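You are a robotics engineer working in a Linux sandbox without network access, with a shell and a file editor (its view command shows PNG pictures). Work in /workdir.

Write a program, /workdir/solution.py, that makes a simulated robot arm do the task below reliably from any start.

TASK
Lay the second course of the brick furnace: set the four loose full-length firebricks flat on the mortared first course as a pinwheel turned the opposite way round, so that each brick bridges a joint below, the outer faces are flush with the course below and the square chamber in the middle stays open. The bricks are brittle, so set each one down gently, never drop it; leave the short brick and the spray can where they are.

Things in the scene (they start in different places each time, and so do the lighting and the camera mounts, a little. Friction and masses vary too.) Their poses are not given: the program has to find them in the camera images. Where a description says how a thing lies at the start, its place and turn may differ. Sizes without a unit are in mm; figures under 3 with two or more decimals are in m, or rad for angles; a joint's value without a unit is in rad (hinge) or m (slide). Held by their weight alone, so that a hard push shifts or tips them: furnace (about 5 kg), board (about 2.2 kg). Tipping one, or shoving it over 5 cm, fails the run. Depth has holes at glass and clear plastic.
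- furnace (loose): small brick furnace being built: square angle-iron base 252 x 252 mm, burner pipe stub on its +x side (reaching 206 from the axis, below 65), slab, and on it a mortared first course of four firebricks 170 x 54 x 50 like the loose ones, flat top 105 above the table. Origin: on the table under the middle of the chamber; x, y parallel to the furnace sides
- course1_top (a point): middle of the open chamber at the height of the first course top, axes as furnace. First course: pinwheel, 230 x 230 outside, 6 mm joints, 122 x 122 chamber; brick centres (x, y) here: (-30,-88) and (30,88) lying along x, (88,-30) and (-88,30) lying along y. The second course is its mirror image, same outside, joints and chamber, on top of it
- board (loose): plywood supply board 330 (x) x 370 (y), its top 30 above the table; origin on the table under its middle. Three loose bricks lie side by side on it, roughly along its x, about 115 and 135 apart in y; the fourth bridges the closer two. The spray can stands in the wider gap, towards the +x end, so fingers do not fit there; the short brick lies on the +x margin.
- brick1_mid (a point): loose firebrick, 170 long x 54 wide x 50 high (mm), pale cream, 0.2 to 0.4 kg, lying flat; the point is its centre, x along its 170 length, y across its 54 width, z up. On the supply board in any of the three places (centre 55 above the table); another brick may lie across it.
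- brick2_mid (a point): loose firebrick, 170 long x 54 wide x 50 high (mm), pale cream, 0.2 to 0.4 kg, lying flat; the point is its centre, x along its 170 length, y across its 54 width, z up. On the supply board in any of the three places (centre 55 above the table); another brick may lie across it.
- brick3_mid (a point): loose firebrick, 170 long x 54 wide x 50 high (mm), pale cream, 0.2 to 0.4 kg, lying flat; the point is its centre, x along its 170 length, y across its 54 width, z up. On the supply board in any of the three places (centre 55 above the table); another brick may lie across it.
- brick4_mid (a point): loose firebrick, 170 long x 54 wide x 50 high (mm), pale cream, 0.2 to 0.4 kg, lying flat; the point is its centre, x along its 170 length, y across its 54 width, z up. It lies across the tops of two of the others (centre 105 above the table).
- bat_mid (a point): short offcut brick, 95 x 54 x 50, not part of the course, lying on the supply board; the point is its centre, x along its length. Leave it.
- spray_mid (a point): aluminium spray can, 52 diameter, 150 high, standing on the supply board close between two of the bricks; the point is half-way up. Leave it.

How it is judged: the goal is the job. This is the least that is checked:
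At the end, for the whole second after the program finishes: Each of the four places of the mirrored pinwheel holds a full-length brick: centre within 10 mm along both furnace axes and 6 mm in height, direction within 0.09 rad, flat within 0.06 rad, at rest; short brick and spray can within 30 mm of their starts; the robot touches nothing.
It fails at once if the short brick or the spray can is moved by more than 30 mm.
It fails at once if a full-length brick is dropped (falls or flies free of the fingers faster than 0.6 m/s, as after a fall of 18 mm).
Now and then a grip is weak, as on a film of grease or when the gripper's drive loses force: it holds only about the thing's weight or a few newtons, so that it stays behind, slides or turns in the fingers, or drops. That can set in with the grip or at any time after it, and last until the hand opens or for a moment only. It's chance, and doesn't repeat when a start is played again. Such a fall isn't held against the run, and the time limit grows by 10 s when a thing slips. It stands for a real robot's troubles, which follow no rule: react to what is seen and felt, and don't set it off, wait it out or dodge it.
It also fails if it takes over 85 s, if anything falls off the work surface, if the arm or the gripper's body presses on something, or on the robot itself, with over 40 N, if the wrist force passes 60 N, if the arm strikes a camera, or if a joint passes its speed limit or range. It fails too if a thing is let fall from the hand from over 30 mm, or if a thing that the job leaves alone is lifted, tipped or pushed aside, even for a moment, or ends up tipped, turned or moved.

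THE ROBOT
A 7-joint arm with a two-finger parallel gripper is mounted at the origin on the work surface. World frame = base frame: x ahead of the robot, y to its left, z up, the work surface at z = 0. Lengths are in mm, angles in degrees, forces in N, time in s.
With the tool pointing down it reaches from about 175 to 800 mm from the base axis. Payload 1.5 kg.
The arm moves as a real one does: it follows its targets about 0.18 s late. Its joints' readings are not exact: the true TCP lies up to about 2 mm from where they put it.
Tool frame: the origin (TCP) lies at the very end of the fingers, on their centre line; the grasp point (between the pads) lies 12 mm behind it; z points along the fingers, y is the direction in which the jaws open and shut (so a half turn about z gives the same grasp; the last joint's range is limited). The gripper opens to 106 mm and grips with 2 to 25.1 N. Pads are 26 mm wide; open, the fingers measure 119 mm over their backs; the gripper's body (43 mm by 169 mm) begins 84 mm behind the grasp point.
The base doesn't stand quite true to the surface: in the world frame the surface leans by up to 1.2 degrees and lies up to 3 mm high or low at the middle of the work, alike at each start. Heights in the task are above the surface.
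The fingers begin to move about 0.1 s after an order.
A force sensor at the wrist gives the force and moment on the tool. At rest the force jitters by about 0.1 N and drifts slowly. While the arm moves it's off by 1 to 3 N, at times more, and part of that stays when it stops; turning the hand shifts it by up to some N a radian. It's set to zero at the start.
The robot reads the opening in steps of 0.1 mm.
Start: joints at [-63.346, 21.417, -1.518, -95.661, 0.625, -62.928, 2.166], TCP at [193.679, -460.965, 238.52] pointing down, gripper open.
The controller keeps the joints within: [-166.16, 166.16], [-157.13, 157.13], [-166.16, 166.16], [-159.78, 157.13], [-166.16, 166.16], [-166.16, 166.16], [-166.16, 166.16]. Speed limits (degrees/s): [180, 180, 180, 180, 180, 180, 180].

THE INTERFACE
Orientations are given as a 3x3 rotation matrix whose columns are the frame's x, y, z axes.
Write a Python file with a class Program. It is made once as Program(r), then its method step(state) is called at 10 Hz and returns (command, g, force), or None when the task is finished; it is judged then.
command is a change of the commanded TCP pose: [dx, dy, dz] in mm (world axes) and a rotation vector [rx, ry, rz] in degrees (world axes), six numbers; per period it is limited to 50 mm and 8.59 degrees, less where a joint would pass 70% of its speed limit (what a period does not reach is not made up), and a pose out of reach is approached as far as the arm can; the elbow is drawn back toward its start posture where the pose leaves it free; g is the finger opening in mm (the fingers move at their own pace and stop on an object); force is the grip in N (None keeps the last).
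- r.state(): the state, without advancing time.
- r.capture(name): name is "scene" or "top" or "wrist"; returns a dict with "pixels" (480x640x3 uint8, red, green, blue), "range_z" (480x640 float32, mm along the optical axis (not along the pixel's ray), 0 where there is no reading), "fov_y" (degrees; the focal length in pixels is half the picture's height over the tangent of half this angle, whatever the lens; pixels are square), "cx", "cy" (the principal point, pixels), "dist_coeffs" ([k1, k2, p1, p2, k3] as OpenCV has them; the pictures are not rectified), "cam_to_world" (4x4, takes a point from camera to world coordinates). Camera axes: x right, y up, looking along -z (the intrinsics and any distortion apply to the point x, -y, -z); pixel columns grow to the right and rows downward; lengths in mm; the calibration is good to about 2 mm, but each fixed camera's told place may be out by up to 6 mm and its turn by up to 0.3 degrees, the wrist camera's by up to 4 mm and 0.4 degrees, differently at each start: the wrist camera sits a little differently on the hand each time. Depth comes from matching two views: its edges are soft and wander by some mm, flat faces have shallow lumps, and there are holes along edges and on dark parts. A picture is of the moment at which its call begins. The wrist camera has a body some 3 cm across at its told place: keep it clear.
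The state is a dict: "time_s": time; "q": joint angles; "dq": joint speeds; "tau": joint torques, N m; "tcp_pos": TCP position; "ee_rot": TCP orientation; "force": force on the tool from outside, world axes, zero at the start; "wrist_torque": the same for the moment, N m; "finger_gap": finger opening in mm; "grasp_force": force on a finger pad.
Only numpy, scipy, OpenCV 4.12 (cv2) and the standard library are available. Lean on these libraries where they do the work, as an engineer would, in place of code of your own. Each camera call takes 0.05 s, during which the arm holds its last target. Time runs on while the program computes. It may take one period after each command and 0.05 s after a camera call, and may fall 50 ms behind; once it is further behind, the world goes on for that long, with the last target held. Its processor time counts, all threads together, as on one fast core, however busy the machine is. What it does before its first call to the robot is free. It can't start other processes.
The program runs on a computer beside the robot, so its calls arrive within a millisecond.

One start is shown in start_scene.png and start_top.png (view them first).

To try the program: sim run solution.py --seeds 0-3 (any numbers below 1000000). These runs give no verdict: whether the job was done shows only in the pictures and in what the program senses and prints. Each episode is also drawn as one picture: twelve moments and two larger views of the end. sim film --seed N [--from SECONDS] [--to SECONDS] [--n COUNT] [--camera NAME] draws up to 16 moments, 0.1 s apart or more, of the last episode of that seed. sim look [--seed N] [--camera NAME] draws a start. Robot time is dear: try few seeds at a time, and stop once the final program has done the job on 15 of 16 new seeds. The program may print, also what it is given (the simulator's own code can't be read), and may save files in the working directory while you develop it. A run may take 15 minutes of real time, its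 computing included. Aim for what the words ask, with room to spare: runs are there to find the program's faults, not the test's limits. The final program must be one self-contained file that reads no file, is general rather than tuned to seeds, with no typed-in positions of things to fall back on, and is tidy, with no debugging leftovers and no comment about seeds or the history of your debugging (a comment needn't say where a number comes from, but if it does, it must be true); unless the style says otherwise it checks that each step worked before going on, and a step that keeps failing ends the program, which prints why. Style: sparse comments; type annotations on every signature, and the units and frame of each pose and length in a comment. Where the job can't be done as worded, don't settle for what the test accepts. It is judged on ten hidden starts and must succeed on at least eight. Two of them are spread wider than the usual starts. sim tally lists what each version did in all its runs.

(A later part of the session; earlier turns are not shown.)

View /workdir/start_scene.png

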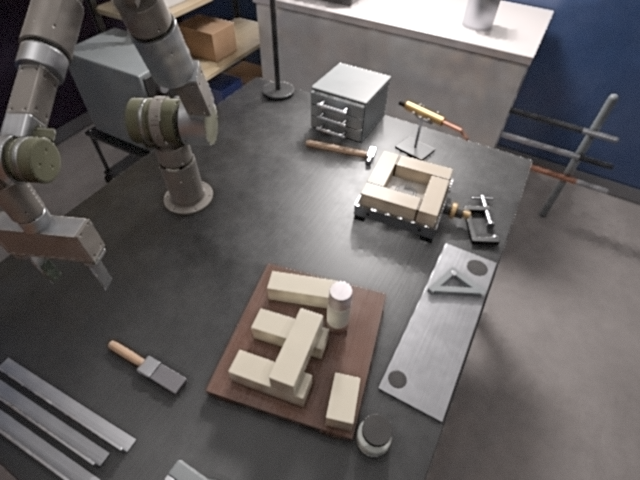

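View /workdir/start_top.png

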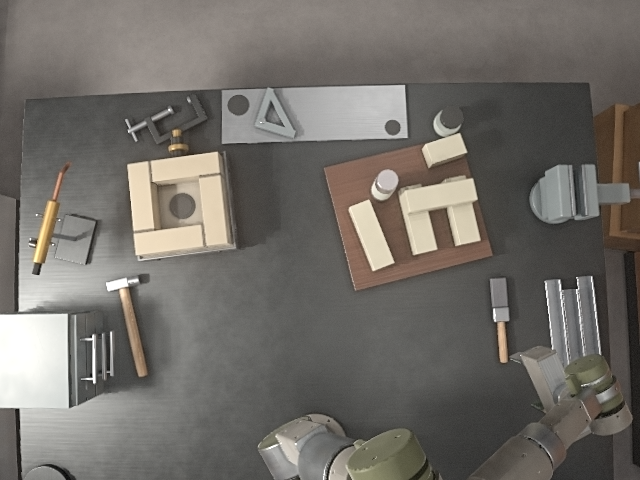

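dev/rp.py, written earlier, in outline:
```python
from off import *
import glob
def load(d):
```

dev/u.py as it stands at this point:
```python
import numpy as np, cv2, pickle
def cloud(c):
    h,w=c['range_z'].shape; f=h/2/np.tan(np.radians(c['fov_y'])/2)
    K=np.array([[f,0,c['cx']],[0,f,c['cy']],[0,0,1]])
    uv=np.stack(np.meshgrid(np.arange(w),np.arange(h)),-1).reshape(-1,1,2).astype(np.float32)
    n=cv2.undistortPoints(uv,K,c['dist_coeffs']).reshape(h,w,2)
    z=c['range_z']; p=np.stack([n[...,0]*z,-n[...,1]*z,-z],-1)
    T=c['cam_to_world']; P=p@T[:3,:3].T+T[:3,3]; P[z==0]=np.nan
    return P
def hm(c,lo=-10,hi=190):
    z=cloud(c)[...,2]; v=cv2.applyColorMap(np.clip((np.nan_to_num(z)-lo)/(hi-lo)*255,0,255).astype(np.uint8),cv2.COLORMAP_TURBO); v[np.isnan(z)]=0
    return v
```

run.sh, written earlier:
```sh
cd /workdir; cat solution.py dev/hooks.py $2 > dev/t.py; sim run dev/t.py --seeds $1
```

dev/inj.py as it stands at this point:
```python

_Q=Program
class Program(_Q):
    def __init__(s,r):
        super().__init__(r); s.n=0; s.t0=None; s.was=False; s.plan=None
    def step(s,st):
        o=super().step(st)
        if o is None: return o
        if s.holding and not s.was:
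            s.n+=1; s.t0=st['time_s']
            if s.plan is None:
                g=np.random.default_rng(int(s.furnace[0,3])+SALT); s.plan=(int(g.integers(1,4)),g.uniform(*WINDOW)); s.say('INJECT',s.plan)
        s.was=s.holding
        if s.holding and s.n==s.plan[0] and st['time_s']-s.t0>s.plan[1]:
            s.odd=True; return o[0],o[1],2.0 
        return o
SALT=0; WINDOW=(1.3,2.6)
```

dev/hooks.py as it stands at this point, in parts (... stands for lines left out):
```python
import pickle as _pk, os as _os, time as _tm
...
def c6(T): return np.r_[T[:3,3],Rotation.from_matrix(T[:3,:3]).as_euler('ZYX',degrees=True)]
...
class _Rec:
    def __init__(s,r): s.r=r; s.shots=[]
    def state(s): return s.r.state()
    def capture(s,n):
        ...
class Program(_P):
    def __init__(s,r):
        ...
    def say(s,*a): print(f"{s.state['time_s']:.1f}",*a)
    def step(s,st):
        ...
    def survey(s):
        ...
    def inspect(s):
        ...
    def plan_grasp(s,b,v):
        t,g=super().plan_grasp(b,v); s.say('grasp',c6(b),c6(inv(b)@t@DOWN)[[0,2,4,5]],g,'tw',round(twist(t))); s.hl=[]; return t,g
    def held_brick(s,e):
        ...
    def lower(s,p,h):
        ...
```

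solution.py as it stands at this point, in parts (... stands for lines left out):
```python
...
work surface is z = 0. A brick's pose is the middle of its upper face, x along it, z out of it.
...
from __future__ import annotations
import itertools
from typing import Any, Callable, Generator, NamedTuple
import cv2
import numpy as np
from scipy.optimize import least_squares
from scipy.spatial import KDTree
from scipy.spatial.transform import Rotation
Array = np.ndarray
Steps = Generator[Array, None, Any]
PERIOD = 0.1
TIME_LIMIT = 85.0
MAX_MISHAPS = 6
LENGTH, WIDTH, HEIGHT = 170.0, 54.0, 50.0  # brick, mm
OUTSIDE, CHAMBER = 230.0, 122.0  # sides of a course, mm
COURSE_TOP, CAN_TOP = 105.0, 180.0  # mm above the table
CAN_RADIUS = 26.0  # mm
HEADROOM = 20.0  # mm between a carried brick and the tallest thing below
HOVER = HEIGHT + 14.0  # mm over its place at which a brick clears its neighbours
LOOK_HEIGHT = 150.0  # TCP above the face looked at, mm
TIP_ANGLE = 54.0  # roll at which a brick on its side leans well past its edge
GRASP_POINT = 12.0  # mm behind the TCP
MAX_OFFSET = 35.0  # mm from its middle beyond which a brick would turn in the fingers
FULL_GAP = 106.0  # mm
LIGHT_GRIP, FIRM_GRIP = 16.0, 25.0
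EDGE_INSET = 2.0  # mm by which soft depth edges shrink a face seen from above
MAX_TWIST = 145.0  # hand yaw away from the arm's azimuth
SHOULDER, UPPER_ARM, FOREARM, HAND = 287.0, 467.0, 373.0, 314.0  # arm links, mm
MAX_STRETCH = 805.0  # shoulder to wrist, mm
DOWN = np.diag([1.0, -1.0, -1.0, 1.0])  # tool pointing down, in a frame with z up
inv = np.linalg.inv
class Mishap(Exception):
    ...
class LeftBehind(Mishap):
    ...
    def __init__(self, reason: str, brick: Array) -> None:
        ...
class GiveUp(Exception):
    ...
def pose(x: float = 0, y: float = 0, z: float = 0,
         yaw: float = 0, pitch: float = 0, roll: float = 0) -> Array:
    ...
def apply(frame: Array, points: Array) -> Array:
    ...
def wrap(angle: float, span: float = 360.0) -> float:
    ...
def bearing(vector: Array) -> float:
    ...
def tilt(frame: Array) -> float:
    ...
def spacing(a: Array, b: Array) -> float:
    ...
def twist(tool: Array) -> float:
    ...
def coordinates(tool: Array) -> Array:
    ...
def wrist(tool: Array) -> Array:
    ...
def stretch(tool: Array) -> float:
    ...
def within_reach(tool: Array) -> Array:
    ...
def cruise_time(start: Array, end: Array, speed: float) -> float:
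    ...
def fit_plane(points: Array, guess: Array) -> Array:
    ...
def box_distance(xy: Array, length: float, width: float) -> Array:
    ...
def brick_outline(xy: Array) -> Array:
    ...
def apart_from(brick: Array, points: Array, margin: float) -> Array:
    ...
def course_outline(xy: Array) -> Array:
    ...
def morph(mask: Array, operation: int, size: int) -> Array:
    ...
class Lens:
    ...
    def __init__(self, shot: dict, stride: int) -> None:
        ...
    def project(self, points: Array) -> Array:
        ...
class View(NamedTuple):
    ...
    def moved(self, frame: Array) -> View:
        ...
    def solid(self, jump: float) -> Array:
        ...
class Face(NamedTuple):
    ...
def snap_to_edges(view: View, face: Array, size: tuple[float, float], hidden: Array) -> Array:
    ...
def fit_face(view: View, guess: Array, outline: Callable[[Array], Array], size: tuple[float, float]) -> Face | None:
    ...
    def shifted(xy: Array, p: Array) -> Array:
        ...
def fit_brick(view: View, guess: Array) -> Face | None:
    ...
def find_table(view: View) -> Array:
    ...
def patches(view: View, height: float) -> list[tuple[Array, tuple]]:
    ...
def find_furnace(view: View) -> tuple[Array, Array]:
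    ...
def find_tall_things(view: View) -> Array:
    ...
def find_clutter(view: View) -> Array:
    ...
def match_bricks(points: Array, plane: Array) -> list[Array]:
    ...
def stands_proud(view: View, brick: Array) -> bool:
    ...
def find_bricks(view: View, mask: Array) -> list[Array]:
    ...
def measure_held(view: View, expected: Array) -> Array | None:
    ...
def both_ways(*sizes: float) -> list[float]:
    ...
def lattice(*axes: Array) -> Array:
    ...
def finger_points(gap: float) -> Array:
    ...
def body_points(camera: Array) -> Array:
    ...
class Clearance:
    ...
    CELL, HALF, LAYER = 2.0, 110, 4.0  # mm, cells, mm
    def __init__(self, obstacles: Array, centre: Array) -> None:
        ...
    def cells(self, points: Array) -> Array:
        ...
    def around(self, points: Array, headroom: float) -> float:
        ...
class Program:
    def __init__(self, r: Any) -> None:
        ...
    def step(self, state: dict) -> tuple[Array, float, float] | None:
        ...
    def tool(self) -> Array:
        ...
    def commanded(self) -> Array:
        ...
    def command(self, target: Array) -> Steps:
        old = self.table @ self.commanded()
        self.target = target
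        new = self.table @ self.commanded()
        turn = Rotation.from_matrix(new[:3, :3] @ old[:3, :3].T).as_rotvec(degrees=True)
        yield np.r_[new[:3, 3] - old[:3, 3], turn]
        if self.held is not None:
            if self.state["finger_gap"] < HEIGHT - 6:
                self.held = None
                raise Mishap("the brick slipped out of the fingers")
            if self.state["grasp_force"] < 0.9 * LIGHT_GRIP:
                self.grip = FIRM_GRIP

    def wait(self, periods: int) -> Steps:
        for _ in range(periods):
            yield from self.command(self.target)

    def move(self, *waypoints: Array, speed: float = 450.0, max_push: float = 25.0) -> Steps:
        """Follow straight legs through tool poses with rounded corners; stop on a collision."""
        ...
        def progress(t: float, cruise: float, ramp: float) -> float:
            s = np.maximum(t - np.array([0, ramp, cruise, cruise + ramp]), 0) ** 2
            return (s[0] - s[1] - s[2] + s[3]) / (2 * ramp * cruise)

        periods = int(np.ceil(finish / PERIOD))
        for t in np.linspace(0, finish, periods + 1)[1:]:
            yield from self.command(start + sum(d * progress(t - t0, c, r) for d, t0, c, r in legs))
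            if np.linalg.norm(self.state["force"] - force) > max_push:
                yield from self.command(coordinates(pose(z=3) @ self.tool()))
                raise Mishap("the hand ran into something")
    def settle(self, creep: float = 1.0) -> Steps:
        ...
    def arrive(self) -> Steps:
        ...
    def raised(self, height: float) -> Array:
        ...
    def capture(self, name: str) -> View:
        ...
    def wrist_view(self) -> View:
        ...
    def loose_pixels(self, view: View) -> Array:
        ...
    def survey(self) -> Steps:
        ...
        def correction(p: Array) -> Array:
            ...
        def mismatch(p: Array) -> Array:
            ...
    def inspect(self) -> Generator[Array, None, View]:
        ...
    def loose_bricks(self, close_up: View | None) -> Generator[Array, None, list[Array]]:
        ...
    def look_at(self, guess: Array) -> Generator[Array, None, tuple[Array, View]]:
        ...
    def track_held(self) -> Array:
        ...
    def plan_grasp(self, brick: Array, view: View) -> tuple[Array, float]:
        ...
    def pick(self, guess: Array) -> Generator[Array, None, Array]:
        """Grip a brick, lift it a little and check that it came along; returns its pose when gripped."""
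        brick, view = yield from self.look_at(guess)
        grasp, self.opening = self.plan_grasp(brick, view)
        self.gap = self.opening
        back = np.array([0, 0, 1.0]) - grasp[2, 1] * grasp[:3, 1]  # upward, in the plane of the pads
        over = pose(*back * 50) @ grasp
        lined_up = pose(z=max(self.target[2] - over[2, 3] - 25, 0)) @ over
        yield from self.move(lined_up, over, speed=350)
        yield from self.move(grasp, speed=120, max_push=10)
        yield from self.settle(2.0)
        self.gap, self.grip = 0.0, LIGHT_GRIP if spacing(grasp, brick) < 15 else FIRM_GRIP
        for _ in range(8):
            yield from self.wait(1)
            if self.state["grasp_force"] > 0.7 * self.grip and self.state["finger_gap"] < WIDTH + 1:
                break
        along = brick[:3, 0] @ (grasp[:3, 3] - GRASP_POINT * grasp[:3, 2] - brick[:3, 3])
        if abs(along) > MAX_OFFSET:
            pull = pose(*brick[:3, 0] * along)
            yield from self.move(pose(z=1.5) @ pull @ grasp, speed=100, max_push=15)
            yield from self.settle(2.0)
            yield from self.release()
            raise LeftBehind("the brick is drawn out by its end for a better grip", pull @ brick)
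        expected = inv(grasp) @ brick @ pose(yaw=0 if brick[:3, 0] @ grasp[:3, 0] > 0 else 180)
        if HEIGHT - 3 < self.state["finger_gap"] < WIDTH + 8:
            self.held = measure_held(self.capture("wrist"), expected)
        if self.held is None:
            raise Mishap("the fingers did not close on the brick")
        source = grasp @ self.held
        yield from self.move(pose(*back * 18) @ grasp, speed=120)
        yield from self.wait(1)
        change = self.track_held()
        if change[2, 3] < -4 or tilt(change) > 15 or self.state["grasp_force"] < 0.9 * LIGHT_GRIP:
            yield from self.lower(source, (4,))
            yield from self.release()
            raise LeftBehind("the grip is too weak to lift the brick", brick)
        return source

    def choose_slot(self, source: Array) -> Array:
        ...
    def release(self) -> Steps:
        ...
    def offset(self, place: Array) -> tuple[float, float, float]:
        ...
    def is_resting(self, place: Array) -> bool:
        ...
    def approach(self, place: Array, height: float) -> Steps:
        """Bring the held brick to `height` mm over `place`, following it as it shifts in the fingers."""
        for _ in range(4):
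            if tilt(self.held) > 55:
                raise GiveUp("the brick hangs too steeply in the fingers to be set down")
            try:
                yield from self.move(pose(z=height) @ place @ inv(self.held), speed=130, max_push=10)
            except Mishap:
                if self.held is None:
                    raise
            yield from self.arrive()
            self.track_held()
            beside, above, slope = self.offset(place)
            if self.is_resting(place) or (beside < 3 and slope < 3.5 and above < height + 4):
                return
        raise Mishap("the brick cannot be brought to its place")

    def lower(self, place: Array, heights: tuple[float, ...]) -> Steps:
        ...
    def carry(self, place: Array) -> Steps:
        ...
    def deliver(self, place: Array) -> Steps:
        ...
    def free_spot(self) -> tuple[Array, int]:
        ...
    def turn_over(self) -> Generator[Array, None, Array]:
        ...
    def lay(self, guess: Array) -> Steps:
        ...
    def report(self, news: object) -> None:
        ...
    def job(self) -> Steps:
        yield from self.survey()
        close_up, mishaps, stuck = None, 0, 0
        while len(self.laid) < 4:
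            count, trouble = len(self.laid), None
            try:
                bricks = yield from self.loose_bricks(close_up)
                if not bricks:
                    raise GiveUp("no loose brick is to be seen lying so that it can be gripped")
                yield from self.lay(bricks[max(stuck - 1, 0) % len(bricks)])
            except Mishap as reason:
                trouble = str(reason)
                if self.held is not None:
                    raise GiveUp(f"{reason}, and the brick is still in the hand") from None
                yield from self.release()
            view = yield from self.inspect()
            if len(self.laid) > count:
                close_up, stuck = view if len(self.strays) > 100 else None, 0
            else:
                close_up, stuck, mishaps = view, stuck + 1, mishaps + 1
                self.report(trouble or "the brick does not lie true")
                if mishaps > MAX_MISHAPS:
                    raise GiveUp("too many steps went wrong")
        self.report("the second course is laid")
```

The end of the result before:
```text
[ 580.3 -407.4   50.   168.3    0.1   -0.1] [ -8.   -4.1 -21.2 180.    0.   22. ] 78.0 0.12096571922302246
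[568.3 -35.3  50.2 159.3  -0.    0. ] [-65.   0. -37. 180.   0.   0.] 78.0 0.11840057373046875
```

```bash
cd /workdir; rm -r data/r*; sh dev/run.sh 17 dev/side.py;  sh dev/run.sh 15-16 dev/inj.py
```

```text
seed 17: ran (76.35 s, 0.75 s of it while the program computed)
  peaks (forces smoothed over 0.04 s; joint_speed as a share of its limit): {'wrist_N': 4.05, 'joint_speed': 0.54}
  printed:
    6.2 furnace [594.1 262.3 105.   83.7   0.    0. ]
    8.4 grasp [ 559.5 -221.7  130.2  103.9   -0.     0.1] [ -0. -37.   0.   0.] 78.0 tw 126
    13.4 WEAK 14.9 54.0 [295.6 244.2 219. ]
    13.6 SHIFT [-0.5 -3.9 -0.1]
    17.0 released [ 0.2 -3.9 -0.1] F 1.8
    18.4 turned [238.  322.5  54.   50.    0.    0. ]
    21.0 grasp [238.8 321.6  53.2  49.9   0.1   0.4] [ -0. -37.   0.  -0.] 78.0 tw -4
    23.7 s: the brick lies on its side
    27.8 released [-0.2  0.  -0. ] F 2.0
    31.7 grasp [237.7 322.9  49.2  49.7  -0.    0.1] [ -0. -37.   0.  -0.] 78.0 tw -4
    39.0 released [-0.  -0.1 -0. ] F 1.6
    40.8 inspect 2:[-1.8  0.7 -0.1] strays 0
    43.0 grasp [508.3 -58.1  79.8  19.   -0.    0.1] [  2.1 -36.8 -10.   -0. ] 78.0 tw 25
    50.6 released [ 0.6 -0.1  0. ] F 3.7
    52.3 inspect 1:[-1.1 -0.1  0.2] 2:[-1.5  0.5 -0.2] strays 0
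    54.2 grasp [ 565.  -160.1   80.2    8.8   -0.1   -0.1] [  0. -37.   0.   0.] 78.0 tw 25
    61.5 released [ 0.1 -0.  -0. ] F 4.4
    63.2 inspect 1:[-1.  -0.1  0.1] 2:[-1.1  0.5 -0.2] 3:[-0.6  0.  -0.2] strays 0
    65.5 grasp [ 544.3 -284.1   80.3    5.4   -0.     0.2] [  0. -37.   0.   0.] 78.0 tw 33
    73.2 released [ 0.2 -0.1  0. ] F 2.2
    74.9 inspect 0:[-1.3  0.1 -0. ] 1:[-0.4 -0.7  0. ] 2:[-1.9  0.7 -0. ] 3:[-0.4 -0.2 -0.2] strays 0
    74.9 s: the second course is laid
    /workdir/data/r594_262
seed 17 drawn, picture: /workdir/pics/film_32_17.png
1 run
seed 15: ran (80.17 s, 1.02 s of it while the program computed)
  peaks (forces smoothed over 0.04 s; joint_speed as a share of its limit): {'wrist_N': 5.81, 'joint_speed': 0.49}
  printed:
    5.8 furnace [536.3 140.8 105.   68.9   0.    0. ]
    8.5 grasp [ 489.6 -359.5  130.6   71.9   -0.1   -0.2] [  0. -37.   0.   0.] 78.0 tw 108
    10.6 INJECT (3, 1.7775398451548463)
    15.9 released [ 0. -0. -0.] F 3.8
    17.6 inspect 0:[-0.6 -0.6 -0. ] strays 0
    19.6 grasp [ 570.1 -210.3   80.4    0.4   -0.1   -0.2] [  4.1 -36.3 -20.    0. ] 78.0 tw 21
    27.0 released [-0.4 -0.  -0. ] F 2.9
    28.9 inspect 0:[-0.9 -0.2 -0.1] 3:[ 1.2 -0.4  0. ] strays 0
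    31.0 grasp [ 526.2 -322.6   80.7  157.4    0.1    0.1] [ -0. -37.   0.   0.] 78.0 tw 9
    35.0 WEAK 2.0 54.0 [ 530.8 -207.   213. ]
    37.5 inspect 0:[-1.5 -0.   0.1] 3:[ 1.5 -0.1  0.4] strays 0
    37.5 s: the brick is not in the fingers
    39.1 grasp [565.5 -39.4  54.4 162.7   0.1   0.1] [-62.9 -36.8  10.    0. ] 78.0 tw -12
    43.0 s: the brick is drawn out by its end for a better grip
    45.0 grasp [626.1 -58.8  54.6 162.2   0.1   0. ] [  2.1 -36.8  10.    0. ] 78.0 tw -12
    47.6 s: the brick lies on its side
    53.3 released [-0.   0.1 -0. ] F 2.5
    58.0 grasp [250.6 243.   49.6  39.9  -0.   -0.2] [  0. -37.   0.   0.] 78.0 tw -4
    65.1 released [ 0. -0. -0.] F 4.3
    66.8 inspect 0:[-0.6 -0.7 -0. ] 2:[-0.3  1.1 -0.1] 3:[ 1.9 -0.3  0. ] strays 0
    69.2 grasp [ 485.3 -422.1   80.6  155.9    0.1   -0.1] [  0. -37.   0.   0.] 78.0 tw 17
    77.0 released [0.2 0.1 0.1] F 3.5
    78.7 inspect 0:[-1.4  0.   0.1] 1:[ 0.1 -0.5 -0.1] 2:[-0.3  0.2  0. ] 3:[ 1.2 -0.4 -0. ] strays 0
    78.7 s: the second course is laid
    /workdir/data/r536_140
seed 16: ran (61.38 s, 0.78 s of it while the program computed)
  peaks (forces smoothed over 0.04 s; joint_speed as a share of its limit): {'wrist_N': 4.39, 'joint_speed': 0.53}
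  printed:
    5.5 furnace [ 586.1 -224.7  105.    83.     0.     0. ]
    7.3 grasp [458.2  72.  129.3 107.3   0.1   0.1] [  0. -37.   0.   0.] 78.0 tw 98
    9.4 INJECT (3, 2.5619100271807067)
    14.5 released [-0.3 -0.1 -0. ] F 4.4
    16.2 inspect 0:[ 1.6  0.1 -0. ] strays 0
    18.2 grasp [483.8  19.4  79.5  16.8   0.   -0.2] [  0. -37.   0.   0.] 78.0 tw 15
    25.1 released [-0. -0.  0.] F 1.9
    26.8 inspect 0:[ 2.   0.3 -0. ] 1:[-2.1 -0.9 -0.1] strays 0
    28.8 grasp [439.4 131.8  79.4  22.4   0.1  -0.1] [  0. -37.   0.  -0.] 78.0 tw 6
    33.7 WEAK 2.0 54.0 [ 589.1 -275.2  209.5]
    33.8 SHIFT [ -0.7 -46.   -4.2]
    36.0 inspect 0:[ 1.9 -0.2  0.3] 1:[-2.1 -0.8 -0.1] strays 0
    36.0 s: the brick is not in the fingers
    38.4 grasp [ 565.9 -437.    50.2  166.3   -0.    -0.2] [  0. -30.   0.   0.] 78.0 tw 24
    45.9 released [-0.2  0.  -0. ] F 2.7
    47.6 inspect 0:[ 1.8 -0.2  0.4] 1:[-2.1 -0.7 -0. ] 3:[0.2 1.1 0.2] strays 0
    49.7 grasp [376.1 247.4  79.4  20.4   0.1   0. ] [  2.1 -36.8 -10.   -0. ] 78.0 tw -13
    58.0 released [ 0.5 -0.1 -0. ] F 3.0
    59.8 inspect 0:[ 0.7 -0.4  0.5] 1:[-2.2  0.3 -0.1] 2:[-0.9  0.6 -0.2] 3:[ 1.4 -0.1  0.1] strays 0
    59.8 s: the second course is laid
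    /workdir/data/r586_-224
seed 15 drawn, picture: /workdir/pics/film_34_15.png
seed 16 drawn, picture: /workdir/pics/film_34_16.png
2 run
```

```bash
cd /workdir; rm -r data/r*; sed -i 's/WINDOW=(1.6,3.4)/WINDOW=(0.8,4.0)/; s/g.integers(1,4)/g.integers(1,5)/' dev/inj.py; sh dev/run.sh 18-25 dev/inj.py | grep -v "released\|drawn, "
```

```text
seed 18: ran (66.67 s, 0.77 s of it while the program computed)
  peaks (forces smoothed over 0.04 s; joint_speed as a share of its limit): {'wrist_N': 5.12, 'joint_speed': 0.52}
  printed:
    5.3 furnace [ 470.  -270.4  105.    85.5    0.     0. ]
    7.3 grasp [504.3 159.5 129.7 115.5   0.    0.1] [  0. -37.   0.   0.] 78.0 tw 98
    9.4 INJECT (4, 1.1696883823592583)
    16.2 inspect 0:[ 1.  -0.3  0. ] strays 0
    18.1 grasp [542.8 124.3  79.7  34.6   0.    0.1] [  0. -37.   0.  -0.] 78.0 tw 22
    20.5 WEAK 7.8 54.0 [542.1 124.4  43.6]
    20.7 SHIFT [  0.2 -13.6  -0.1]
    21.2 s: the grip is too weak to lift the brick
    22.6 grasp [542.3 124.5  79.8  34.4   0.    0.1] [ -0. -37.   0.  -0.] 78.0 tw 21
    31.6 inspect 0:[ 1.  -0.1  0.1] 1:[-1.8 -0.4 -0.2] strays 0
    33.6 grasp [470.1 209.3  79.8  34.8   0.    0.1] [  0. -37.   0.   0.] 78.0 tw 11
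    37.0 WEAK 2.0 54.0 [471.2 208.9 196.7]
    40.2 inspect 0:[ 1.  -0.2 -0.1] 1:[-1.8 -0.3 -0.3] strays 0
    40.2 s: the brick is not in the fingers
    42.2 grasp [494.7 227.1  79.8  35.2   0.    0.1] [  0. -37.   0.  -0.] 78.0 tw 11
    52.0 inspect 0:[ 0.7 -0.2 -0.1] 1:[-1.8 -0.2 -0.1] 3:[ 0.4  0.6 -0.1] strays 0
    54.2 grasp [408.3 334.   79.7  30.4   0.1   0. ] [  4.1 -36.3 -20.   -0. ] 78.0 tw -9
    65.2 inspect 0:[ 0.1 -0.4  0. ] 1:[-1.9  0.2 -0.1] 2:[-2.   1.1 -0.3] 3:[ 1.3 -0.2 -0.1] strays 0
    65.2 s: the second course is laid
    /workdir/data/r470_-270
seed 19: ran (56.71 s, 0.71 s of it while the program computed)
  peaks (forces smoothed over 0.04 s; joint_speed as a share of its limit): {'wrist_N': 4.37, 'joint_speed': 0.55}
  printed:
    5.4 furnace [ 472.6 -248.6  105.    69.4    0.     0. ]
    7.0 grasp [544.2  66.1 129.8  84.4   0.   -0.1] [ -0. -37.   0.  -0.] 78.0 tw 77
    9.1 INJECT (2, 2.3507473441479876)
    15.5 inspect 0:[ 0.2 -0.8 -0.1] strays 0
    17.6 grasp [534.   13.2  79.7 170.5  -0.    0.2] [  0. -37.   0.   0.] 78.0 tw -11
    22.2 WEAK 2.0 54.0 [ 476.8 -155.   203.3]
    22.6 SHIFT [ -0.  -64.4   0. ]
    24.4 inspect 0:[ 0.3 -0.5 -0.1] strays 3586
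    24.4 s: the brick does not lie true
    25.7 grasp [ 462.7 -134.6  154.8  158.8    0.    -0. ] [  0. -37.   0.   0.] 78.0 tw -5
    32.8 inspect 0:[ 0.2 -0.5 -0.1] 1:[-1.  -1.1 -0.4] strays 0
    34.5 grasp [533.8 126.9  79.8 173.1   0.    0.1] [  0. -37.   0.   0.] 78.0 tw -20
    43.6 inspect 0:[ 0.3 -0.6 -0.1] 1:[-0.9 -1.1 -0.4] 3:[-0.1  0.3 -0.1] strays 0
    45.8 grasp [512.3 274.4  79.7 171.3  -0.    0.1] [ -0. -37.   0.   0.] 78.0 tw -37
    55.3 inspect 0:[-0.1 -1.1 -0.1] 1:[-1.2 -0.9 -0.2] 2:[-0.4  1.  -0.2] 3:[ 0.4 -0.2 -0.2] strays 0
    55.3 s: the second course is laid
    /workdir/data/r472_-248
seed 20: ran (76.13 s, 0.93 s of it while the program computed)
  peaks (forces smoothed over 0.04 s; joint_speed as a share of its limit): {'wrist_N': 4.95, 'joint_speed': 0.55}
  printed:
    6.0 furnace [472.1 236.9 105.   17.8   0.    0. ]
    8.8 grasp [ 549.6 -288.3  130.   111.3   -0.    -0.1] [  0. -37.   0.   0.] 78.0 tw 139
    10.9 INJECT (2, 2.3507473441479876)
    18.0 inspect 1:[0.4 0.4 0. ] strays 0
    20.2 grasp [ 440.7 -121.3   79.6   11.4   -0.     0.3] [  2.1 -36.8 -10.   -0. ] 78.0 tw 27
    25.0 WEAK 2.0 54.0 [528.  159.6 211.6]
    27.2 inspect 1:[ 0.8 -0.3 -0.2] strays 0
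    27.2 s: the brick is not in the fingers
    28.7 grasp [578.6  87.   54.   17.2   0.    0.1] [  0. -30.   0.  -0.] 70.0 tw 9
    31.4 s: the brick lies on its side
    41.4 grasp [ 239.2 -320.4   49.9  -50.     0.     0.3] [ -0. -37.   0.  -0.] 78.0 tw 3
    51.1 inspect 1:[-0.8 -0.1  0. ] 3:[-0.6  1.9 -0. ] strays 0
    53.4 grasp [ 509.5 -242.6   80.1   16.1   -0.1    0. ] [ -0. -37.   0.  -0.] 78.0 tw 42
    62.9 inspect 1:[ 0.6 -0.2 -0. ] 2:[-1.1 -0.3 -0. ] 3:[-1.1  1.5  0. ] strays 0
    65.2 grasp [ 534.3 -354.9   80.    18.6   -0.1    0. ] [  0. -37.   0.   0.] 78.0 tw 52
    74.7 inspect 0:[-0.1  0.8 -0.1] 1:[ 0.8 -0.3 -0.2] 2:[-0.8 -0.4 -0. ] 3:[-0.7  1.5  0.2] strays 0
    74.7 s: the second course is laid
    /workdir/data/r472_236
seed 21: ran (63.46 s, 1.01 s of it while the program computed)
  peaks (forces smoothed over 0.04 s; joint_speed as a share of its limit): {'wrist_N': 4.68, 'joint_speed': 0.46}
  printed:
    6.3 furnace [614.2 268.7 105.   70.8   0.    0. ]
    8.7 grasp [ 492.2 -252.1  130.    89.5    0.    -0.2] [ -0. -37.   0.  -0.] 78.0 tw 117
    10.8 INJECT (3, 1.1245637171785703)
    13.6 SHIFT [ 0.2 -2.3 -0.4]
    18.1 inspect 0:[1.5 1.3 0.2] strays 0
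    20.5 grasp [464.5 -70.6  79.7  24.1  -0.1  -0.1] [  0. -37.   0.   0.] 78.0 tw 33
    30.1 inspect 0:[1.5 1.1 0.4] 1:[-1.   0.8  0. ] strays 0
    32.2 grasp [ 485.1 -189.6   80.   178.1    0.     0.1] [  0. -37.   0.   0.] 78.0 tw 19
    35.6 WEAK 2.0 54.0 [ 485.  -190.7  197.3]
    38.4 inspect 0:[1.4 1.  0.1] 1:[-0.7  0.8  0. ] strays 0
    38.4 s: the brick is not in the fingers
    40.5 grasp [ 518.9 -193.2   80.   174.     0.1    0.1] [  0. -37.   0.   0.] 78.0 tw 14
    49.7 inspect 0:[1.2 1.1 0.1] 1:[-0.6  0.7 -0. ] 3:[-0.  1. -0.] strays 0
    52.1 grasp [ 504.3 -309.6   80.2   -0.4   -0.1   -0. ] [  0. -37.   0.  -0.] 78.0 tw 31
    61.9 inspect 0:[2.3 1.4 0.2] 1:[-0.1  0.2  0.1] 2:[-1.4  1.2  0.1] 3:[ 0.5  0.8 -0.1] strays 0
    61.9 s: the second course is laid
    /workdir/data/r614_268
seed 22: ran (65.22 s, 0.57 s of it while the program computed)
  peaks (forces smoothed over 0.04 s; joint_speed as a share of its limit): {'wrist_N': 4.71, 'joint_speed': 0.52}
  printed:
    5.7 furnace [ 593.6 -166.3  105.     7.1    0.     0. ]
    7.4 grasp [446.7 140.1 129.8 100.5  -0.   -0.1] [ -0. -37.   0.  -0.] 78.0 tw 83
    9.5 INJECT (4, 3.5785981671895915)
    16.1 inspect 3:[0.4 0.8 0.2] strays 0
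    18.4 grasp [494.1  92.7  79.8  11.1   0.   -0.1] [  0. -37.   0.   0.] 78.0 tw 0
    27.2 inspect 0:[0.2 0.6 0.1] 3:[0.1 0.2 0.1] strays 0
    29.1 grasp [462.3 200.1  80.   11.3   0.   -0. ] [  0. -37.   0.  -0.] 78.0 tw -12
    31.6 SHIFT [-1.1 -4.5  0.3]
    33.2 s: the grip is too weak to lift the brick
    34.6 grasp [462.8 200.7  80.   11.6   0.   -0.2] [  0. -37.   0.  -0.] 78.0 tw -12
    39.1 SHIFT [ 0.1 -3.5  0. ]
    40.4 WEAK 2.0 54.0 [553.4 -82.3 156. ]
    40.9 SHIFT [-7.  -4.2  0. ]
    42.7 inspect 0:[ 0.3  0.7 -0. ] 3:[-0.2  0.2  0.1] strays 3893
    42.7 s: the brick does not lie true
    43.9 grasp [546.2 -84.3 155.    7.2   0.    0.1] [ -0. -37.   0.   0.] 78.0 tw 16
    51.0 inspect 0:[0.4 0.7 0. ] 2:[-0.4 -0.4 -0.1] 3:[-0.2  0.3  0.1] strays 0
    53.7 grasp [425.6 331.2  80.1  11.8   0.1   0.1] [  2.1 -36.8 -10.    0. ] 78.0 tw -26
    63.7 inspect 0:[0.5 0.  0. ] 1:[0.4 0.1 0.1] 2:[-0.4 -0.1  0. ] 3:[0.2 0.7 0.2] strays 0
    63.7 s: the second course is laid
    /workdir/data/r593_-166
seed 23: ran (62.48 s, 0.83 s of it while the program computed)
  peaks (forces smoothed over 0.04 s; joint_speed as a share of its limit): {'wrist_N': 4.47, 'joint_speed': 0.49}
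  printed:
    6.2 furnace [508.8 303.5 105.   72.1   0.    0. ]
    9.1 grasp [ 530.7 -207.3  130.    79.    -0.1    0.1] [ -0. -37.   0.  -0.] 78.0 tw 100
    11.2 INJECT (3, 1.5013118008101998)
    18.3 inspect 0:[-0.5  0.3 -0.1] strays 0
    20.2 grasp [519.5 -29.5  79.9  14.5  -0.1   0.1] [  0. -37.   0.  -0.] 78.0 tw 18
    29.0 inspect 0:[-0.2  0.2 -0.3] 3:[-0.4  0.6 -0. ] strays 0
    31.1 grasp [ 527.8 -154.7   80.1  174.1    0.    -0.1] [  0. -37.   0.   0.] 78.0 tw 10
    34.8 WEAK 2.0 54.0 [ 527.  -141.2  213. ]
    37.6 inspect 0:[-0.4  0.4 -0.1] 3:[ 0.2  0.7 -0. ] strays 0
    37.6 s: the brick is not in the fingers
    39.6 grasp [ 504.8 -142.5   80.   142.7    0.    -0.1] [  0. -37.   0.   0.] 78.0 tw -22
    49.1 inspect 0:[-0.4  0.5 -0. ] 1:[-0.5  0.1  0.1] 3:[ 0.3  0.7 -0. ] strays 0
    51.3 grasp [ 523.6 -268.4   80.1  173.8    0.1   -0.1] [  0. -37.   0.   0.] 78.0 tw 21
    61.0 inspect 0:[-0.1  0.5 -0.1] 1:[-0.4  0.1  0.1] 2:[-1.2  0.3 -0.1] 3:[-0.2  0.2 -0.1] strays 0
    61.0 s: the second course is laid
    /workdir/data/r508_303
seed 24: ran (69.78 s, 0.72 s of it while the program computed)
  peaks (forces smoothed over 0.04 s; joint_speed as a share of its limit): {'wrist_N': 4.58, 'joint_speed': 0.41}
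  printed:
    5.5 furnace [ 607.9 -215.2  105.     0.3    0.     0. ]
    7.4 grasp [455.6 234.3 129.3  71.4   0.    0.1] [ -0. -37.   0.  -0.] 78.0 tw 44
    9.5 INJECT (4, 2.8511481729997303)
    16.5 inspect 3:[-0.6  1.  -0. ] strays 0
    18.6 grasp [430.8 184.9  79.5 154.5   0.    0.1] [  0. -37.   0.   0.] 78.0 tw 131
    27.8 inspect 1:[ 1.3 -0.3  0.1] 3:[-0.7  1.  -0.1] strays 0
    30.1 grasp [445.7 303.8  79.4 158.7  -0.    0.1] [ -0. -37.   0.   0.] 78.0 tw 124
    40.5 inspect 0:[ 0.3  1.1 -0. ] 1:[ 1.2 -0.2  0.2] 3:[-0.7  0.7 -0. ] strays 0
    42.9 grasp [506.7 421.4  79.5 160.6  -0.1  -0.1] [ -2.1 -36.8 -10.    0. ] 78.0 tw -59
    48.1 WEAK 2.0 54.0 [ 576.4 -125.9  214.5]
    48.8 SHIFT [ -0.  -64.9   0. ]
    50.6 inspect 0:[ 0.7  1.3 -0. ] 1:[ 1.4 -0.   0.1] strays 7625
    50.6 s: the brick does not lie true
    51.7 grasp [ 577.2 -150.2  154.9  160.7    0.    -0.2] [ -8. -37.   0.   0.] 78.0 tw -5
    59.3 inspect 0:[0.7 1.3 0. ] 1:[1.4 0.  0.1] 2:[-0.8 -0.8  0.2] strays 3646
    61.3 grasp [ 517.9 -256.4  154.7   88.8   -0.    -0. ] [  8. -37.   0.   0.] 78.0 tw -66
    68.3 inspect 0:[0.9 1.4 0.2] 1:[ 1.3 -0.5  0. ] 2:[-0.6 -1.   0.4] 3:[-0.2  1.4  0.1] strays 0
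    68.3 s: the second course is laid
    /workdir/data/r607_-215
seed 25: ran (61.67 s, 0.62 s of it while the program computed)
  peaks (forces smoothed over 0.04 s; joint_speed as a share of its limit): {'wrist_N': 44.5, 'joint_speed': 0.48}
  printed:
    6.0 furnace [500.6 265.3 105.   83.9   0.    0. ]
    8.2 grasp [ 518.7 -240.4  130.5  107.4    0.    -0.1] [ -0. -37.   0.  -0.] 78.0 tw 132
    10.3 INJECT (3, 3.532729562677873)
    17.2 inspect 0:[ 0.9 -0.8  0.2] strays 0
    19.6 grasp [473.2 -55.7  80.2  14.8  -0.1   0.1] [  2.1 -36.8 -10.    0. ] 78.0 tw 21
    28.4 inspect 0:[ 0.7 -0.7 -0. ] 3:[ 0.7 -0.2  0. ] strays 0
    30.4 grasp [ 510.1 -186.6   80.6   14.6   -0.1    0.1] [  0. -37.   0.  -0.] 78.0 tw 35
    36.3 WEAK 2.0 54.0 [480.2 355.4 182.3]
    37.0 WEAK 10.3 58.1 [480.1 355.6 155.8]
    38.0 SHIFT [ -0.  -40.4   0.1]
    39.8 inspect 0:[ 0.5 -1.7 -0.8] 3:[ 0.8 -0.   0. ] strays 3984
    39.8 s: the brick does not lie true
    41.6 grasp [485.5 347.7 155.3 176.1  -0.1  -0.2] [  0. -37.   0.   0.] 78.0 tw -40
    48.7 inspect 0:[ 0.5 -1.7 -0.7] 1:[ 0.5 -0.8  0.1] 3:[ 0.7 -0.   0. ] strays 0
    50.9 grasp [ 518.5 -298.4   80.7   16.3   -0.     0.1] [  0. -37.   0.  -0.] 78.0 tw 46
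    60.2 inspect 0:[ 0.8 -1.9 -0.7] 1:[-0.2 -1.   0.2] 2:[ 0.4  0.5 -0.2] 3:[ 0.8 -0.   0.1] strays 0
    60.2 s: the second course is laid
    /workdir/data/r500_265
8 run
```

```bash
cd /workdir; python3 - <<'E'
s=open('solution.py').read()
s=s.replace("""                self.held = None
                raise Mishap("the brick slipped""","""                self.held = None
                if self.target[2] < self.tool()[2, 3] - 3:
                    yield from self.back_off(10)
                raise Mishap("the brick slipped""")
s=s.replace("""                yield from self.command(coordinates(pose(z=3) @ self.tool()))
""","""                yield from self.back_off(3)
""")
s=s.replace("""    def wait(self""",'''    def back_off(self, height: float) -> Steps:
        """Call off the motion still under way and rise by `height` mm."""
        yield from self.command(coordinates(pose(z=height) @ self.tool()))

    def wait(self''')
s=s.replace("speed=130, max_push=10","speed=90, max_push=8").replace("speed=120, max_push=10","speed=100, max_push=8")
s=s.replace("""                self.report(trouble or "the brick does not lie true")
                if mishaps > MAX_MISHAPS:
                    raise GiveUp("too many steps went wrong")
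        self.report("the second course is laid")
""","""                self.report(trouble)
                if mishaps > MAX_MISHAPS:
                    raise GiveUp(f"too many steps went wrong, the last because {trouble}")
        worst = max(spacing(brick, self.slots[index]) for index, brick in self.laid.items())
        self.report(f"the second course is laid, every brick within {worst:.1f} mm of its place")
""").replace("count, trouble = len(self.laid), None",'count, trouble = len(self.laid), "a brick does not lie true"')
open('solution.py','w').write(s)
s=open('dev/hooks.py').read()
s+='''    def marks(s):
        v=s.capture('top').moved(s.top_fix)
        return [np.array(r[0]) for _,r in patches(v,180) if max(r[1])<67],[np.array([*r[0],r[2]]) for _,r in patches(v,80) if 85<max(r[1])<105 and 45<min(r[1])<65]
    def job(s):
        yield from super().job()
        v0=[x for x in s.rec.shots if x[0]=='top'][0][2]; m1=s.marks()
        cap=s.rec.capture; s.rec.capture=lambda n:v0; m0=s.marks(); s.rec.capture=cap
        print('MARKS',m0,m1)
'''
s=s.replace("s.hl=[]; return t,g","""s.hl=[]
        can=s.tall[s.tall[:,2]==CAN_TOP]; q=apply(inv(t),can)
        s.say('  can to brick',round(float(brick_outline(apply(inv(b),can)).min()),1))
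        return t,g""")
open('dev/hooks.py','w').write(s)
E
cat > dev/wall.py <<'E'

_Q=Program
class Program(_Q):
    first=True
    def lay(s,g):
        if s.first and len(s.laid)==3:
            s.first=False
            yield from s.pick(g)
            opts=[s.slots[k]@pose(-30,-60,-105+45,f) for k in s.laid for f in(0,180)]
            opts=[o for o in opts if abs(twist(o))<140]
            pl=min(opts,key=lambda o:np.hypot(*o[:2,3]))
            yield from s.carry(pl); yield from s.move(pl@pose(z=15)@inv(s.held),speed=150); yield from s.settle(); yield from s.release()
            raise Mishap('test drop')
        yield from super().lay(g)
E
rm -r data/r*; sh dev/run.sh 26-28 dev/wall.py | grep -v "released\|drawn, "
```

```text
seed 26: ran (84.49 s, 1.19 s of it while the program computed)
  peaks (forces smoothed over 0.04 s; joint_speed as a share of its limit): {'wrist_N': 11.99, 'joint_speed': 0.44}
  printed:
    6.2 furnace [597.1 249.1 105.    9.4   0.    0. ]
    8.3 grasp [ 477.5 -177.9  129.5   78.7   -0.    -0.2] [ -0. -37.   0.   0.] 78.0 tw 99
    8.3   can to brick 19.4
    10.6 WEAK 13.8 54.0 [ 477.6 -177.4   92.5]
    10.9 SHIFT [  0.4 -12.8   0. ]
    11.3 s: the grip is too weak to lift the brick
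    12.8 grasp [ 478.2 -177.7  129.4   78.4   -0.    -0.3] [  0. -37.   0.  -0.] 78.0 tw 99
    12.8   can to brick 18.5
    22.4 inspect 1:[ 0.4 -0.2  0. ] strays 0
    24.4 grasp [454.6  -1.2  79.3  20.2  -0.1  -0.1] [ -0. -37.   0.   0.] 78.0 tw 20
    24.4   can to brick 40.9
    33.9 inspect 1:[ 0.2 -0.4  0.1] 2:[-2.3 -0.4 -0.2] strays 0
    36.5 grasp [ 464.7 -126.1   79.6  177.5    0.     0.1] [  0. -37.   0.   0.] 78.0 tw 13
    36.5   can to brick 13.4
    46.1 inspect 0:[0.1 0.4 0. ] 1:[ 0.2 -0.6 -0.2] 2:[-2.2 -0.6 -0.2] strays 0
    48.8 grasp [ 441.1 -236.7   79.5  174.7    0.1   -0.2] [  0. -37.   0.   0.] 78.0 tw 23
    48.8   can to brick 130.4
    57.4 inspect strays 13409
    57.4 s: test drop
    61.2 inspect strays 13518
    61.2 s: there is no room for the hand beside the brick
    62.2 grasp [640.  183.1 154.8   5.1   0.    0.1] [ -0. -37.   0.  -0.] 78.0 tw -11
    62.2   can to brick 185.2
    69.7 inspect 0:[-0.3  1.  -0.2] strays 9015
    71.7 grasp [678.7 302.3 154.9  99.3  -0.   -0.2] [  0. -37.   0.   0.] 78.0 tw 75
    71.7   can to brick 230.3
    79.2 inspect 0:[-0.7  0.9 -0.2] 1:[ 0. -0. -0.] 2:[-1.8 -7.2 -0.1] strays 0
    Stopped: no loose brick is to be seen lying so that it can be gripped
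    /workdir/data/r597_249
seed 27: ran (79.65 s, 1.8 s of it while the program computed)
  peaks (forces smoothed over 0.04 s; joint_speed as a share of its limit): {'wrist_N': 18.36, 'joint_speed': 0.51}
  printed:
    5.5 furnace [ 557.9 -282.   105.    81.9    0.     0. ]
    7.2 grasp [470.   64.5 129.2  76.7   0.1   0.1] [ -0. -37.   0.  -0.] 78.0 tw 69
    7.2   can to brick 80.0
    16.4 inspect 0:[ 1.5 -0.1  0.1] strays 0
    18.7 grasp [508.5  -3.9  79.2 165.9  -0.   -0.1] [ -0. -37.   0.   0.] 78.0 tw -14
    18.7   can to brick 128.7
    27.7 inspect 0:[1.6 0.3 0.1] 1:[-1.3 -0.6  0.1] strays 0
    30.3 grasp [536.7 106.6  79.2 166.6  -0.1  -0. ] [ -0. -37.   0.   0.] 78.0 tw -25
    30.3   can to brick 13.5
    39.9 inspect 0:[1.3 0.3 0. ] 1:[-1.2 -0.4  0. ] 3:[-0.   0.7  0. ] strays 0
    42.6 grasp [538.6 260.1  79.1 158.4  -0.    0. ] [  0. -37.   0.   0.] 78.0 tw -47
    42.6   can to brick 20.0
    51.1 inspect 0:[-2.2 -0.5 -0.3] 3:[ 1.  -2.3 -0.2] strays 3975
    51.1 s: test drop
    54.1 inspect 0:[-2.1 -0.5 -0.3] 3:[ 1.1 -2.3 -0.3] strays 3986
    54.1 s: there is no room for the hand beside the brick
    55.3 grasp [ 540.9 -203.5  154.7  168.6    0.     0. ] [ -0. -37.   0.   0.] 78.0 tw 9
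    55.3   can to brick 313.9
    62.8 inspect 0:[-2.2 -0.5 -0.2] 1:[-0.8 -0.3  0.1] 3:[ 1.1 -2.3 -0.2] strays 0
    65.8 inspect 0:[-2.1 -0.4 -0.3] 1:[-0.9 -0.3  0.1] 3:[ 1.1 -2.3 -0.2] strays 0
    65.8 s: there is no room for the hand beside the brick
    68.8 inspect 0:[-2.1 -0.5 -0.3] 1:[-0.8 -0.3  0. ] 3:[ 1.1 -2.2 -0.2] strays 0
    68.8 s: there is no room for the hand beside the brick
    71.9 inspect 0:[-2.2 -0.4 -0.3] 1:[-0.9 -0.3  0.1] 3:[ 1.  -2.3 -0.2] strays 0
    71.9 s: there is no room for the hand beside the brick
    75.1 inspect 0:[-2.1 -0.5 -0.3] 1:[-0.9 -0.4  0.1] 3:[ 1.1 -2.3 -0.2] strays 0
    75.1 s: there is no room for the hand beside the brick
    78.1 inspect 0:[-2.1 -0.4 -0.1] 1:[-1.  -0.4  0.1] 3:[ 1.1 -2.2 -0.3] strays 0
    78.1 s: there is no room for the hand beside the brick
    Stopped: too many steps went wrong, the last because there is no room for the hand beside the brick
    /workdir/data/r557_-281
seed 28: ran (82.99 s, 1.44 s of it while the program computed)
  peaks (forces smoothed over 0.04 s; joint_speed as a share of its limit): {'wrist_N': 20.34, 'joint_speed': 0.43}
  printed:
    6.3 furnace [543.  339.  105.   68.4   0.    0. ]
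    10.1 grasp [ 430.4 -397.8  130.   110.9   -0.    -0.2] [  0. -37.   0.   0.] 78.0 tw -26
    10.1   can to brick 86.8
    20.3 inspect 0:[-0.3  1.  -0.1] strays 0
    22.8 grasp [ 395.7 -206.8   79.9   19.    -0.1    0. ] [  0. -37.   0.   0.] 78.0 tw -133
    22.8   can to brick 18.3
    32.8 inspect 0:[-0.3  1.1 -0.1] 2:[-1.2  0.3 -0.1] strays 0
    35.5 grasp [ 417.6 -338.5   80.    14.4   -0.1   -0. ] [  0. -37.   0.   0.] 78.0 tw -127
    35.5   can to brick 23.8
    46.1 inspect 0:[0.  1.3 0.1] 1:[-0.8 -0.   0.2] 2:[-1.  -0.3 -0. ] strays 0
    48.9 grasp [ 479.7 -445.2   80.6   14.5   -0.1    0.2] [  0. -37.   0.   0.] 78.0 tw 57
    48.9   can to brick 136.6
    58.5 inspect strays 13255
    58.5 s: test drop
    59.7 grasp [463.4 340.  154.6  66.3   0.   -0.2] [  0. -37.   0.   0.] 78.0 tw 30
    59.7   can to brick 293.6
    67.3 inspect 2:[-1.9  0.5 -0.3] strays 9629
    69.6 grasp [556.  430.8 154.5 157.9  -0.1  -0.1] [  0. -37.   0.   0.] 78.0 tw -60
    69.6   can to brick 279.0
    77.2 inspect 0:[ 0.3 -6.9 -0.5] 1:[-0.8  0.1  0.3] 2:[-1.9  1.7  0.8] strays 0
    Stopped: no loose brick is to be seen lying so that it can be gripped
    /workdir/data/r542_339
3 run
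```

```bash
cd /workdir; rm -r data/r*; sed -i 's/pose(-30,-60,-105+45,f)/pose(-30,-82,-105+12,f)/; s/pl@pose(z=15)@inv/pl@pose(z=42)@inv/' dev/wall.py; sh dev/run.sh 26-27 dev/wall.py | grep -v "released\|drawn, \|can to"
```

```text
seed 26: ran (76.8 s, 1.7 s of it while the program computed)
  peaks (forces smoothed over 0.04 s; joint_speed as a share of its limit): {'wrist_N': 4.79, 'joint_speed': 0.42}
  printed:
    6.2 furnace [597.1 249.1 105.    9.4   0.    0. ]
    8.3 grasp [ 477.5 -177.9  129.5   78.7   -0.    -0.2] [ -0. -37.   0.   0.] 78.0 tw 99
    11.5 SHIFT [-0.2 -5.6 -0.2]
    17.9 inspect 1:[ 0.4  0.  -0.1] strays 0
    19.9 grasp [454.6  -1.2  79.3  20.2  -0.   -0.1] [  0. -37.   0.   0.] 78.0 tw 20
    29.2 inspect 0:[ 0.5  1.2 -0.1] 1:[ 0.2 -0.4 -0.4] strays 0
    31.8 grasp [ 464.7 -126.    79.6   -2.5   -0.    -0. ] [  0. -37.   0.  -0.] 78.0 tw 13
    41.6 inspect 0:[ 1.5  1.1 -0.2] 1:[-0.1 -0.1 -0.1] 2:[-1.7  0.1 -0.2] strays 0
    44.4 grasp [ 441.1 -236.7   79.6  174.8    0.1   -0.1] [  0. -37.   0.   0.] 78.0 tw 23
    53.1 inspect 0:[ 0.5  1.9 -0.4] 1:[ 1.2 -0.4 -0.3] 2:[-1.8 -0.2 -0.1] strays 0
    53.1 s: test drop
    57.0 inspect 0:[ 0.6  1.8 -0.3] 1:[ 1.1 -0.4 -0.3] 2:[-1.8 -0.1 -0.1] strays 0
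    57.0 s: there is no room for the hand beside the brick
    60.8 inspect 0:[ 0.6  1.8 -0.3] 1:[ 1.1 -0.4 -0.4] 2:[-1.7 -0.1 -0.1] strays 0
    60.8 s: there is no room for the hand beside the brick
    64.4 inspect 0:[ 0.5  1.8 -0.3] 1:[ 1.1 -0.5 -0.3] 2:[-1.7 -0.1 -0. ] strays 0
    64.4 s: there is no room for the hand beside the brick
    68.1 inspect 0:[ 0.5  1.9 -0.3] 1:[ 1.1 -0.4 -0.3] 2:[-1.8 -0.1 -0.1] strays 0
    68.1 s: there is no room for the hand beside the brick
    71.7 inspect 0:[ 0.6  1.8 -0.3] 1:[ 1.1 -0.4 -0.4] 2:[-1.8 -0.1 -0.2] strays 0
    71.7 s: there is no room for the hand beside the brick
    75.4 inspect 0:[ 0.6  1.8 -0.4] 1:[ 1.  -0.4 -0.4] 2:[-1.7 -0.1 -0.1] strays 0
    75.4 s: there is no room for the hand beside the brick
    Stopped: too many steps went wrong, the last because there is no room for the hand beside the brick
    /workdir/data/r597_249
seed 27: ran (61.88 s, 0.58 s of it while the program computed)
  peaks (forces smoothed over 0.04 s; joint_speed as a share of its limit): {'wrist_N': 4.69, 'joint_speed': 0.52}
  printed:
    5.5 furnace [ 557.9 -282.   105.    81.9    0.     0. ]
    7.2 grasp [470.   64.5 129.1  76.7   0.1   0.1] [  0. -37.   0.   0.] 78.0 tw 69
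    16.4 inspect 0:[ 1.5 -0.1  0.1] strays 0
    18.7 grasp [508.5  -3.9  79.2 165.9  -0.    0. ] [  0. -37.   0.   0.] 78.0 tw -14
    27.7 inspect 0:[1.7 0.3 0.1] 1:[-1.5 -0.6  0.1] strays 0
    30.1 grasp [536.8 106.6  79.2 166.6  -0.1   0. ] [  0. -37.   0.   0.] 78.0 tw -25
    39.8 inspect 0:[1.4 0.3 0. ] 1:[-1.4 -0.5  0.1] 3:[ 0.4  1.2 -0. ] strays 0
    42.5 grasp [538.6 260.1  79.1 158.3  -0.    0. ] [  0. -37.   0.   0.] 78.0 tw -47
    44.8 WEAK 7.2 54.0 [538.3 260.2  42.1]
    45.0 SHIFT [ -0.4 -14.    0. ]
    48.2 inspect 0:[1.4 0.1 0. ] 1:[-1.3 -1.1 -0. ] 3:[1.1 1.5 0.2] strays 0
    48.2 s: the grip is too weak to lift the brick
    50.4 grasp [538.6 260.2  79.2 158.4  -0.1  -0.1] [  0. -37.   0.   0.] 78.0 tw -47
    60.4 inspect 0:[ 1.6 -0.  -0.1] 1:[-0.8 -1.2  0. ] 2:[-0.7  0.6  0.1] 3:[1.  1.5 0.3] strays 0
    60.4 s: the second course is laid, every brick within 1.8 mm of its place
    MARKS ([array([627.6, 153.3]), array([335. , 691.3]), array([328.6, 735.7]), array([311.8, 681.6]), array([178.4, 722.1])], [array([663.4,  41. ,  69.5]), array([565.5,  99.6,  77.8])]) ([array([627.8, 153.4]), array([313.7, 600.4])], [array([664.4,  40.7,  71.2])])
    /workdir/data/r557_-281
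2 run
```

```bash
cd /workdir/dev; cat > pg2.py <<'E'
from rp import *
import cv2
from u import hm
d=sys.argv[1]
p,r,log=load(d); f=sorted(glob.glob(d+'/*look*'))[-1]; v=view(p,r,f); p.target=S.coordinates(p.tool())
cv2.imwrite('/workdir/a.png',np.hstack([r.d['wrist']['pixels'][...,::-1],hm(r.d['wrist'])]))
b=min(S.find_bricks(v,p.loose_pixels(v)),key=lambda b:S.spacing(b,p.tool())); b=S.fit_brick(v,b).pose; print(c6(b),c6(S.inv(p.furnace)@b))
seen=v.solid(10)&(v.points[...,2]<p.target[2]-25); ob=np.vstack([v.points[seen],p.tall]); cl=S.Clearance(ob[S.apart_from(b,ob,4)],b[:3,3])
for roll in (-32,-22,22,32):
  for depth in (25,18,10,4):
    m=(depth+12)/2; t=b@S.pose(0,0,-m,roll=roll)@S.pose(z=m-depth)@S.DOWN@S.pose(z=12)
    print(roll,depth,cl.around(S.apply(t,S.body_points(p.mount)),8),[(cl.around(S.apply(t,S.finger_points(g)),2),S.apply(t,S.finger_points(g))[:,2].min().round()) for g in (78,70,64)],54*np.cos(np.radians(roll))+2*m*abs(np.sin(np.radians(roll))),S.tilt(t),S.stretch(t))
E
python3 pg2.py ../data/r597*
```

View /workdir/a.png

```text
[630.2  99.6  65.1   8.3   6.2 -23.1] [   8.2 -152.9  -39.9   -1.1    6.2  -23.1]
-32 25 0.0 [(0.0, np.float64(-1.0)), (0.0, np.float64(2.0)), (0.0, np.float64(5.0))] 65.40160996907558 55.29980091480611 701.4989354655556
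-32 18 0.0 [(0.0, np.float64(4.0)), (0.0, np.float64(7.0)), (0.0, np.float64(10.0))] 61.69217511944315 55.29980091480611 703.0003710835432
-32 10 0.0 [(0.0, np.float64(10.0)), (0.0, np.float64(13.0)), (0.0, np.float64(16.0))] 57.452821005577505 55.29980091480611 704.7910485364656
-32 4 0.0 [(0.0, np.float64(14.0)), (0.0, np.float64(18.0)), (0.0, np.float64(20.0))] 54.273305420178275 55.29980091480611 706.1860345421152
-22 25 0.0 [(0.0, np.float64(1.0)), (0.0, np.float64(4.0)), (0.0, np.float64(6.0))] 63.92837210299526 45.40000451504251 691.9424433953689
-22 18 0.0 [(0.0, np.float64(7.0)), (0.0, np.float64(10.0)), (0.0, np.float64(12.0))] 61.30612594908388 45.40000451504251 693.4702714642278
-22 10 0.0 [(0.0, np.float64(14.0)), (0.0, np.float64(16.0)), (0.0, np.float64(19.0))] 58.30927320175658 45.40000451504251 695.2954067479251
-22 4 0.0 [(0.0, np.float64(18.0)), (0.0, np.float64(21.0)), (0.0, np.float64(23.0))] 56.06163364126111 45.40000451504251 696.719210512186
22 25 0.0 [(0.0, np.float64(28.0)), (0.0, np.float64(28.0)), (0.0, np.float64(28.0))] 63.92837210299526 6.307728754651979 670.451738773836
22 18 0.0 [(0.0, np.float64(34.0)), (0.0, np.float64(34.0)), (0.0, np.float64(34.0))] 61.30612594908388 6.307728754651979 671.7703614410632
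22 10 0.0 [(0.0, np.float64(42.0)), (0.0, np.float64(42.0)), (0.0, np.float64(42.0))] 58.30927320175658 6.307728754651979 673.3600631672147
22 4 0.0 [(0.0, np.float64(48.0)), (0.0, np.float64(48.0)), (0.0, np.float64(48.0))] 56.06163364126111 6.307728754651979 674.6098750454746
32 25 0.0 [(0.0, np.float64(22.0)), (0.0, np.float64(22.0)), (0.0, np.float64(23.0))] 65.40160996907558 10.87122029824625 671.3291962588273
32 18 0.0 [(0.0, np.float64(28.0)), (0.0, np.float64(29.0)), (0.0, np.float64(29.0))] 61.69217511944315 10.87122029824625 672.5333360396564
32 10 0.0 [(0.0, np.float64(36.0)), (0.0, np.float64(36.0)), (0.0, np.float64(37.0))] 57.452821005577505 10.87122029824625 673.989124909471
32 4 0.0 [(0.0, np.float64(41.0)), (0.0, np.float64(42.0)), (0.0, np.float64(43.0))] 54.273305420178275 10.87122029824625 675.1363920164406
```

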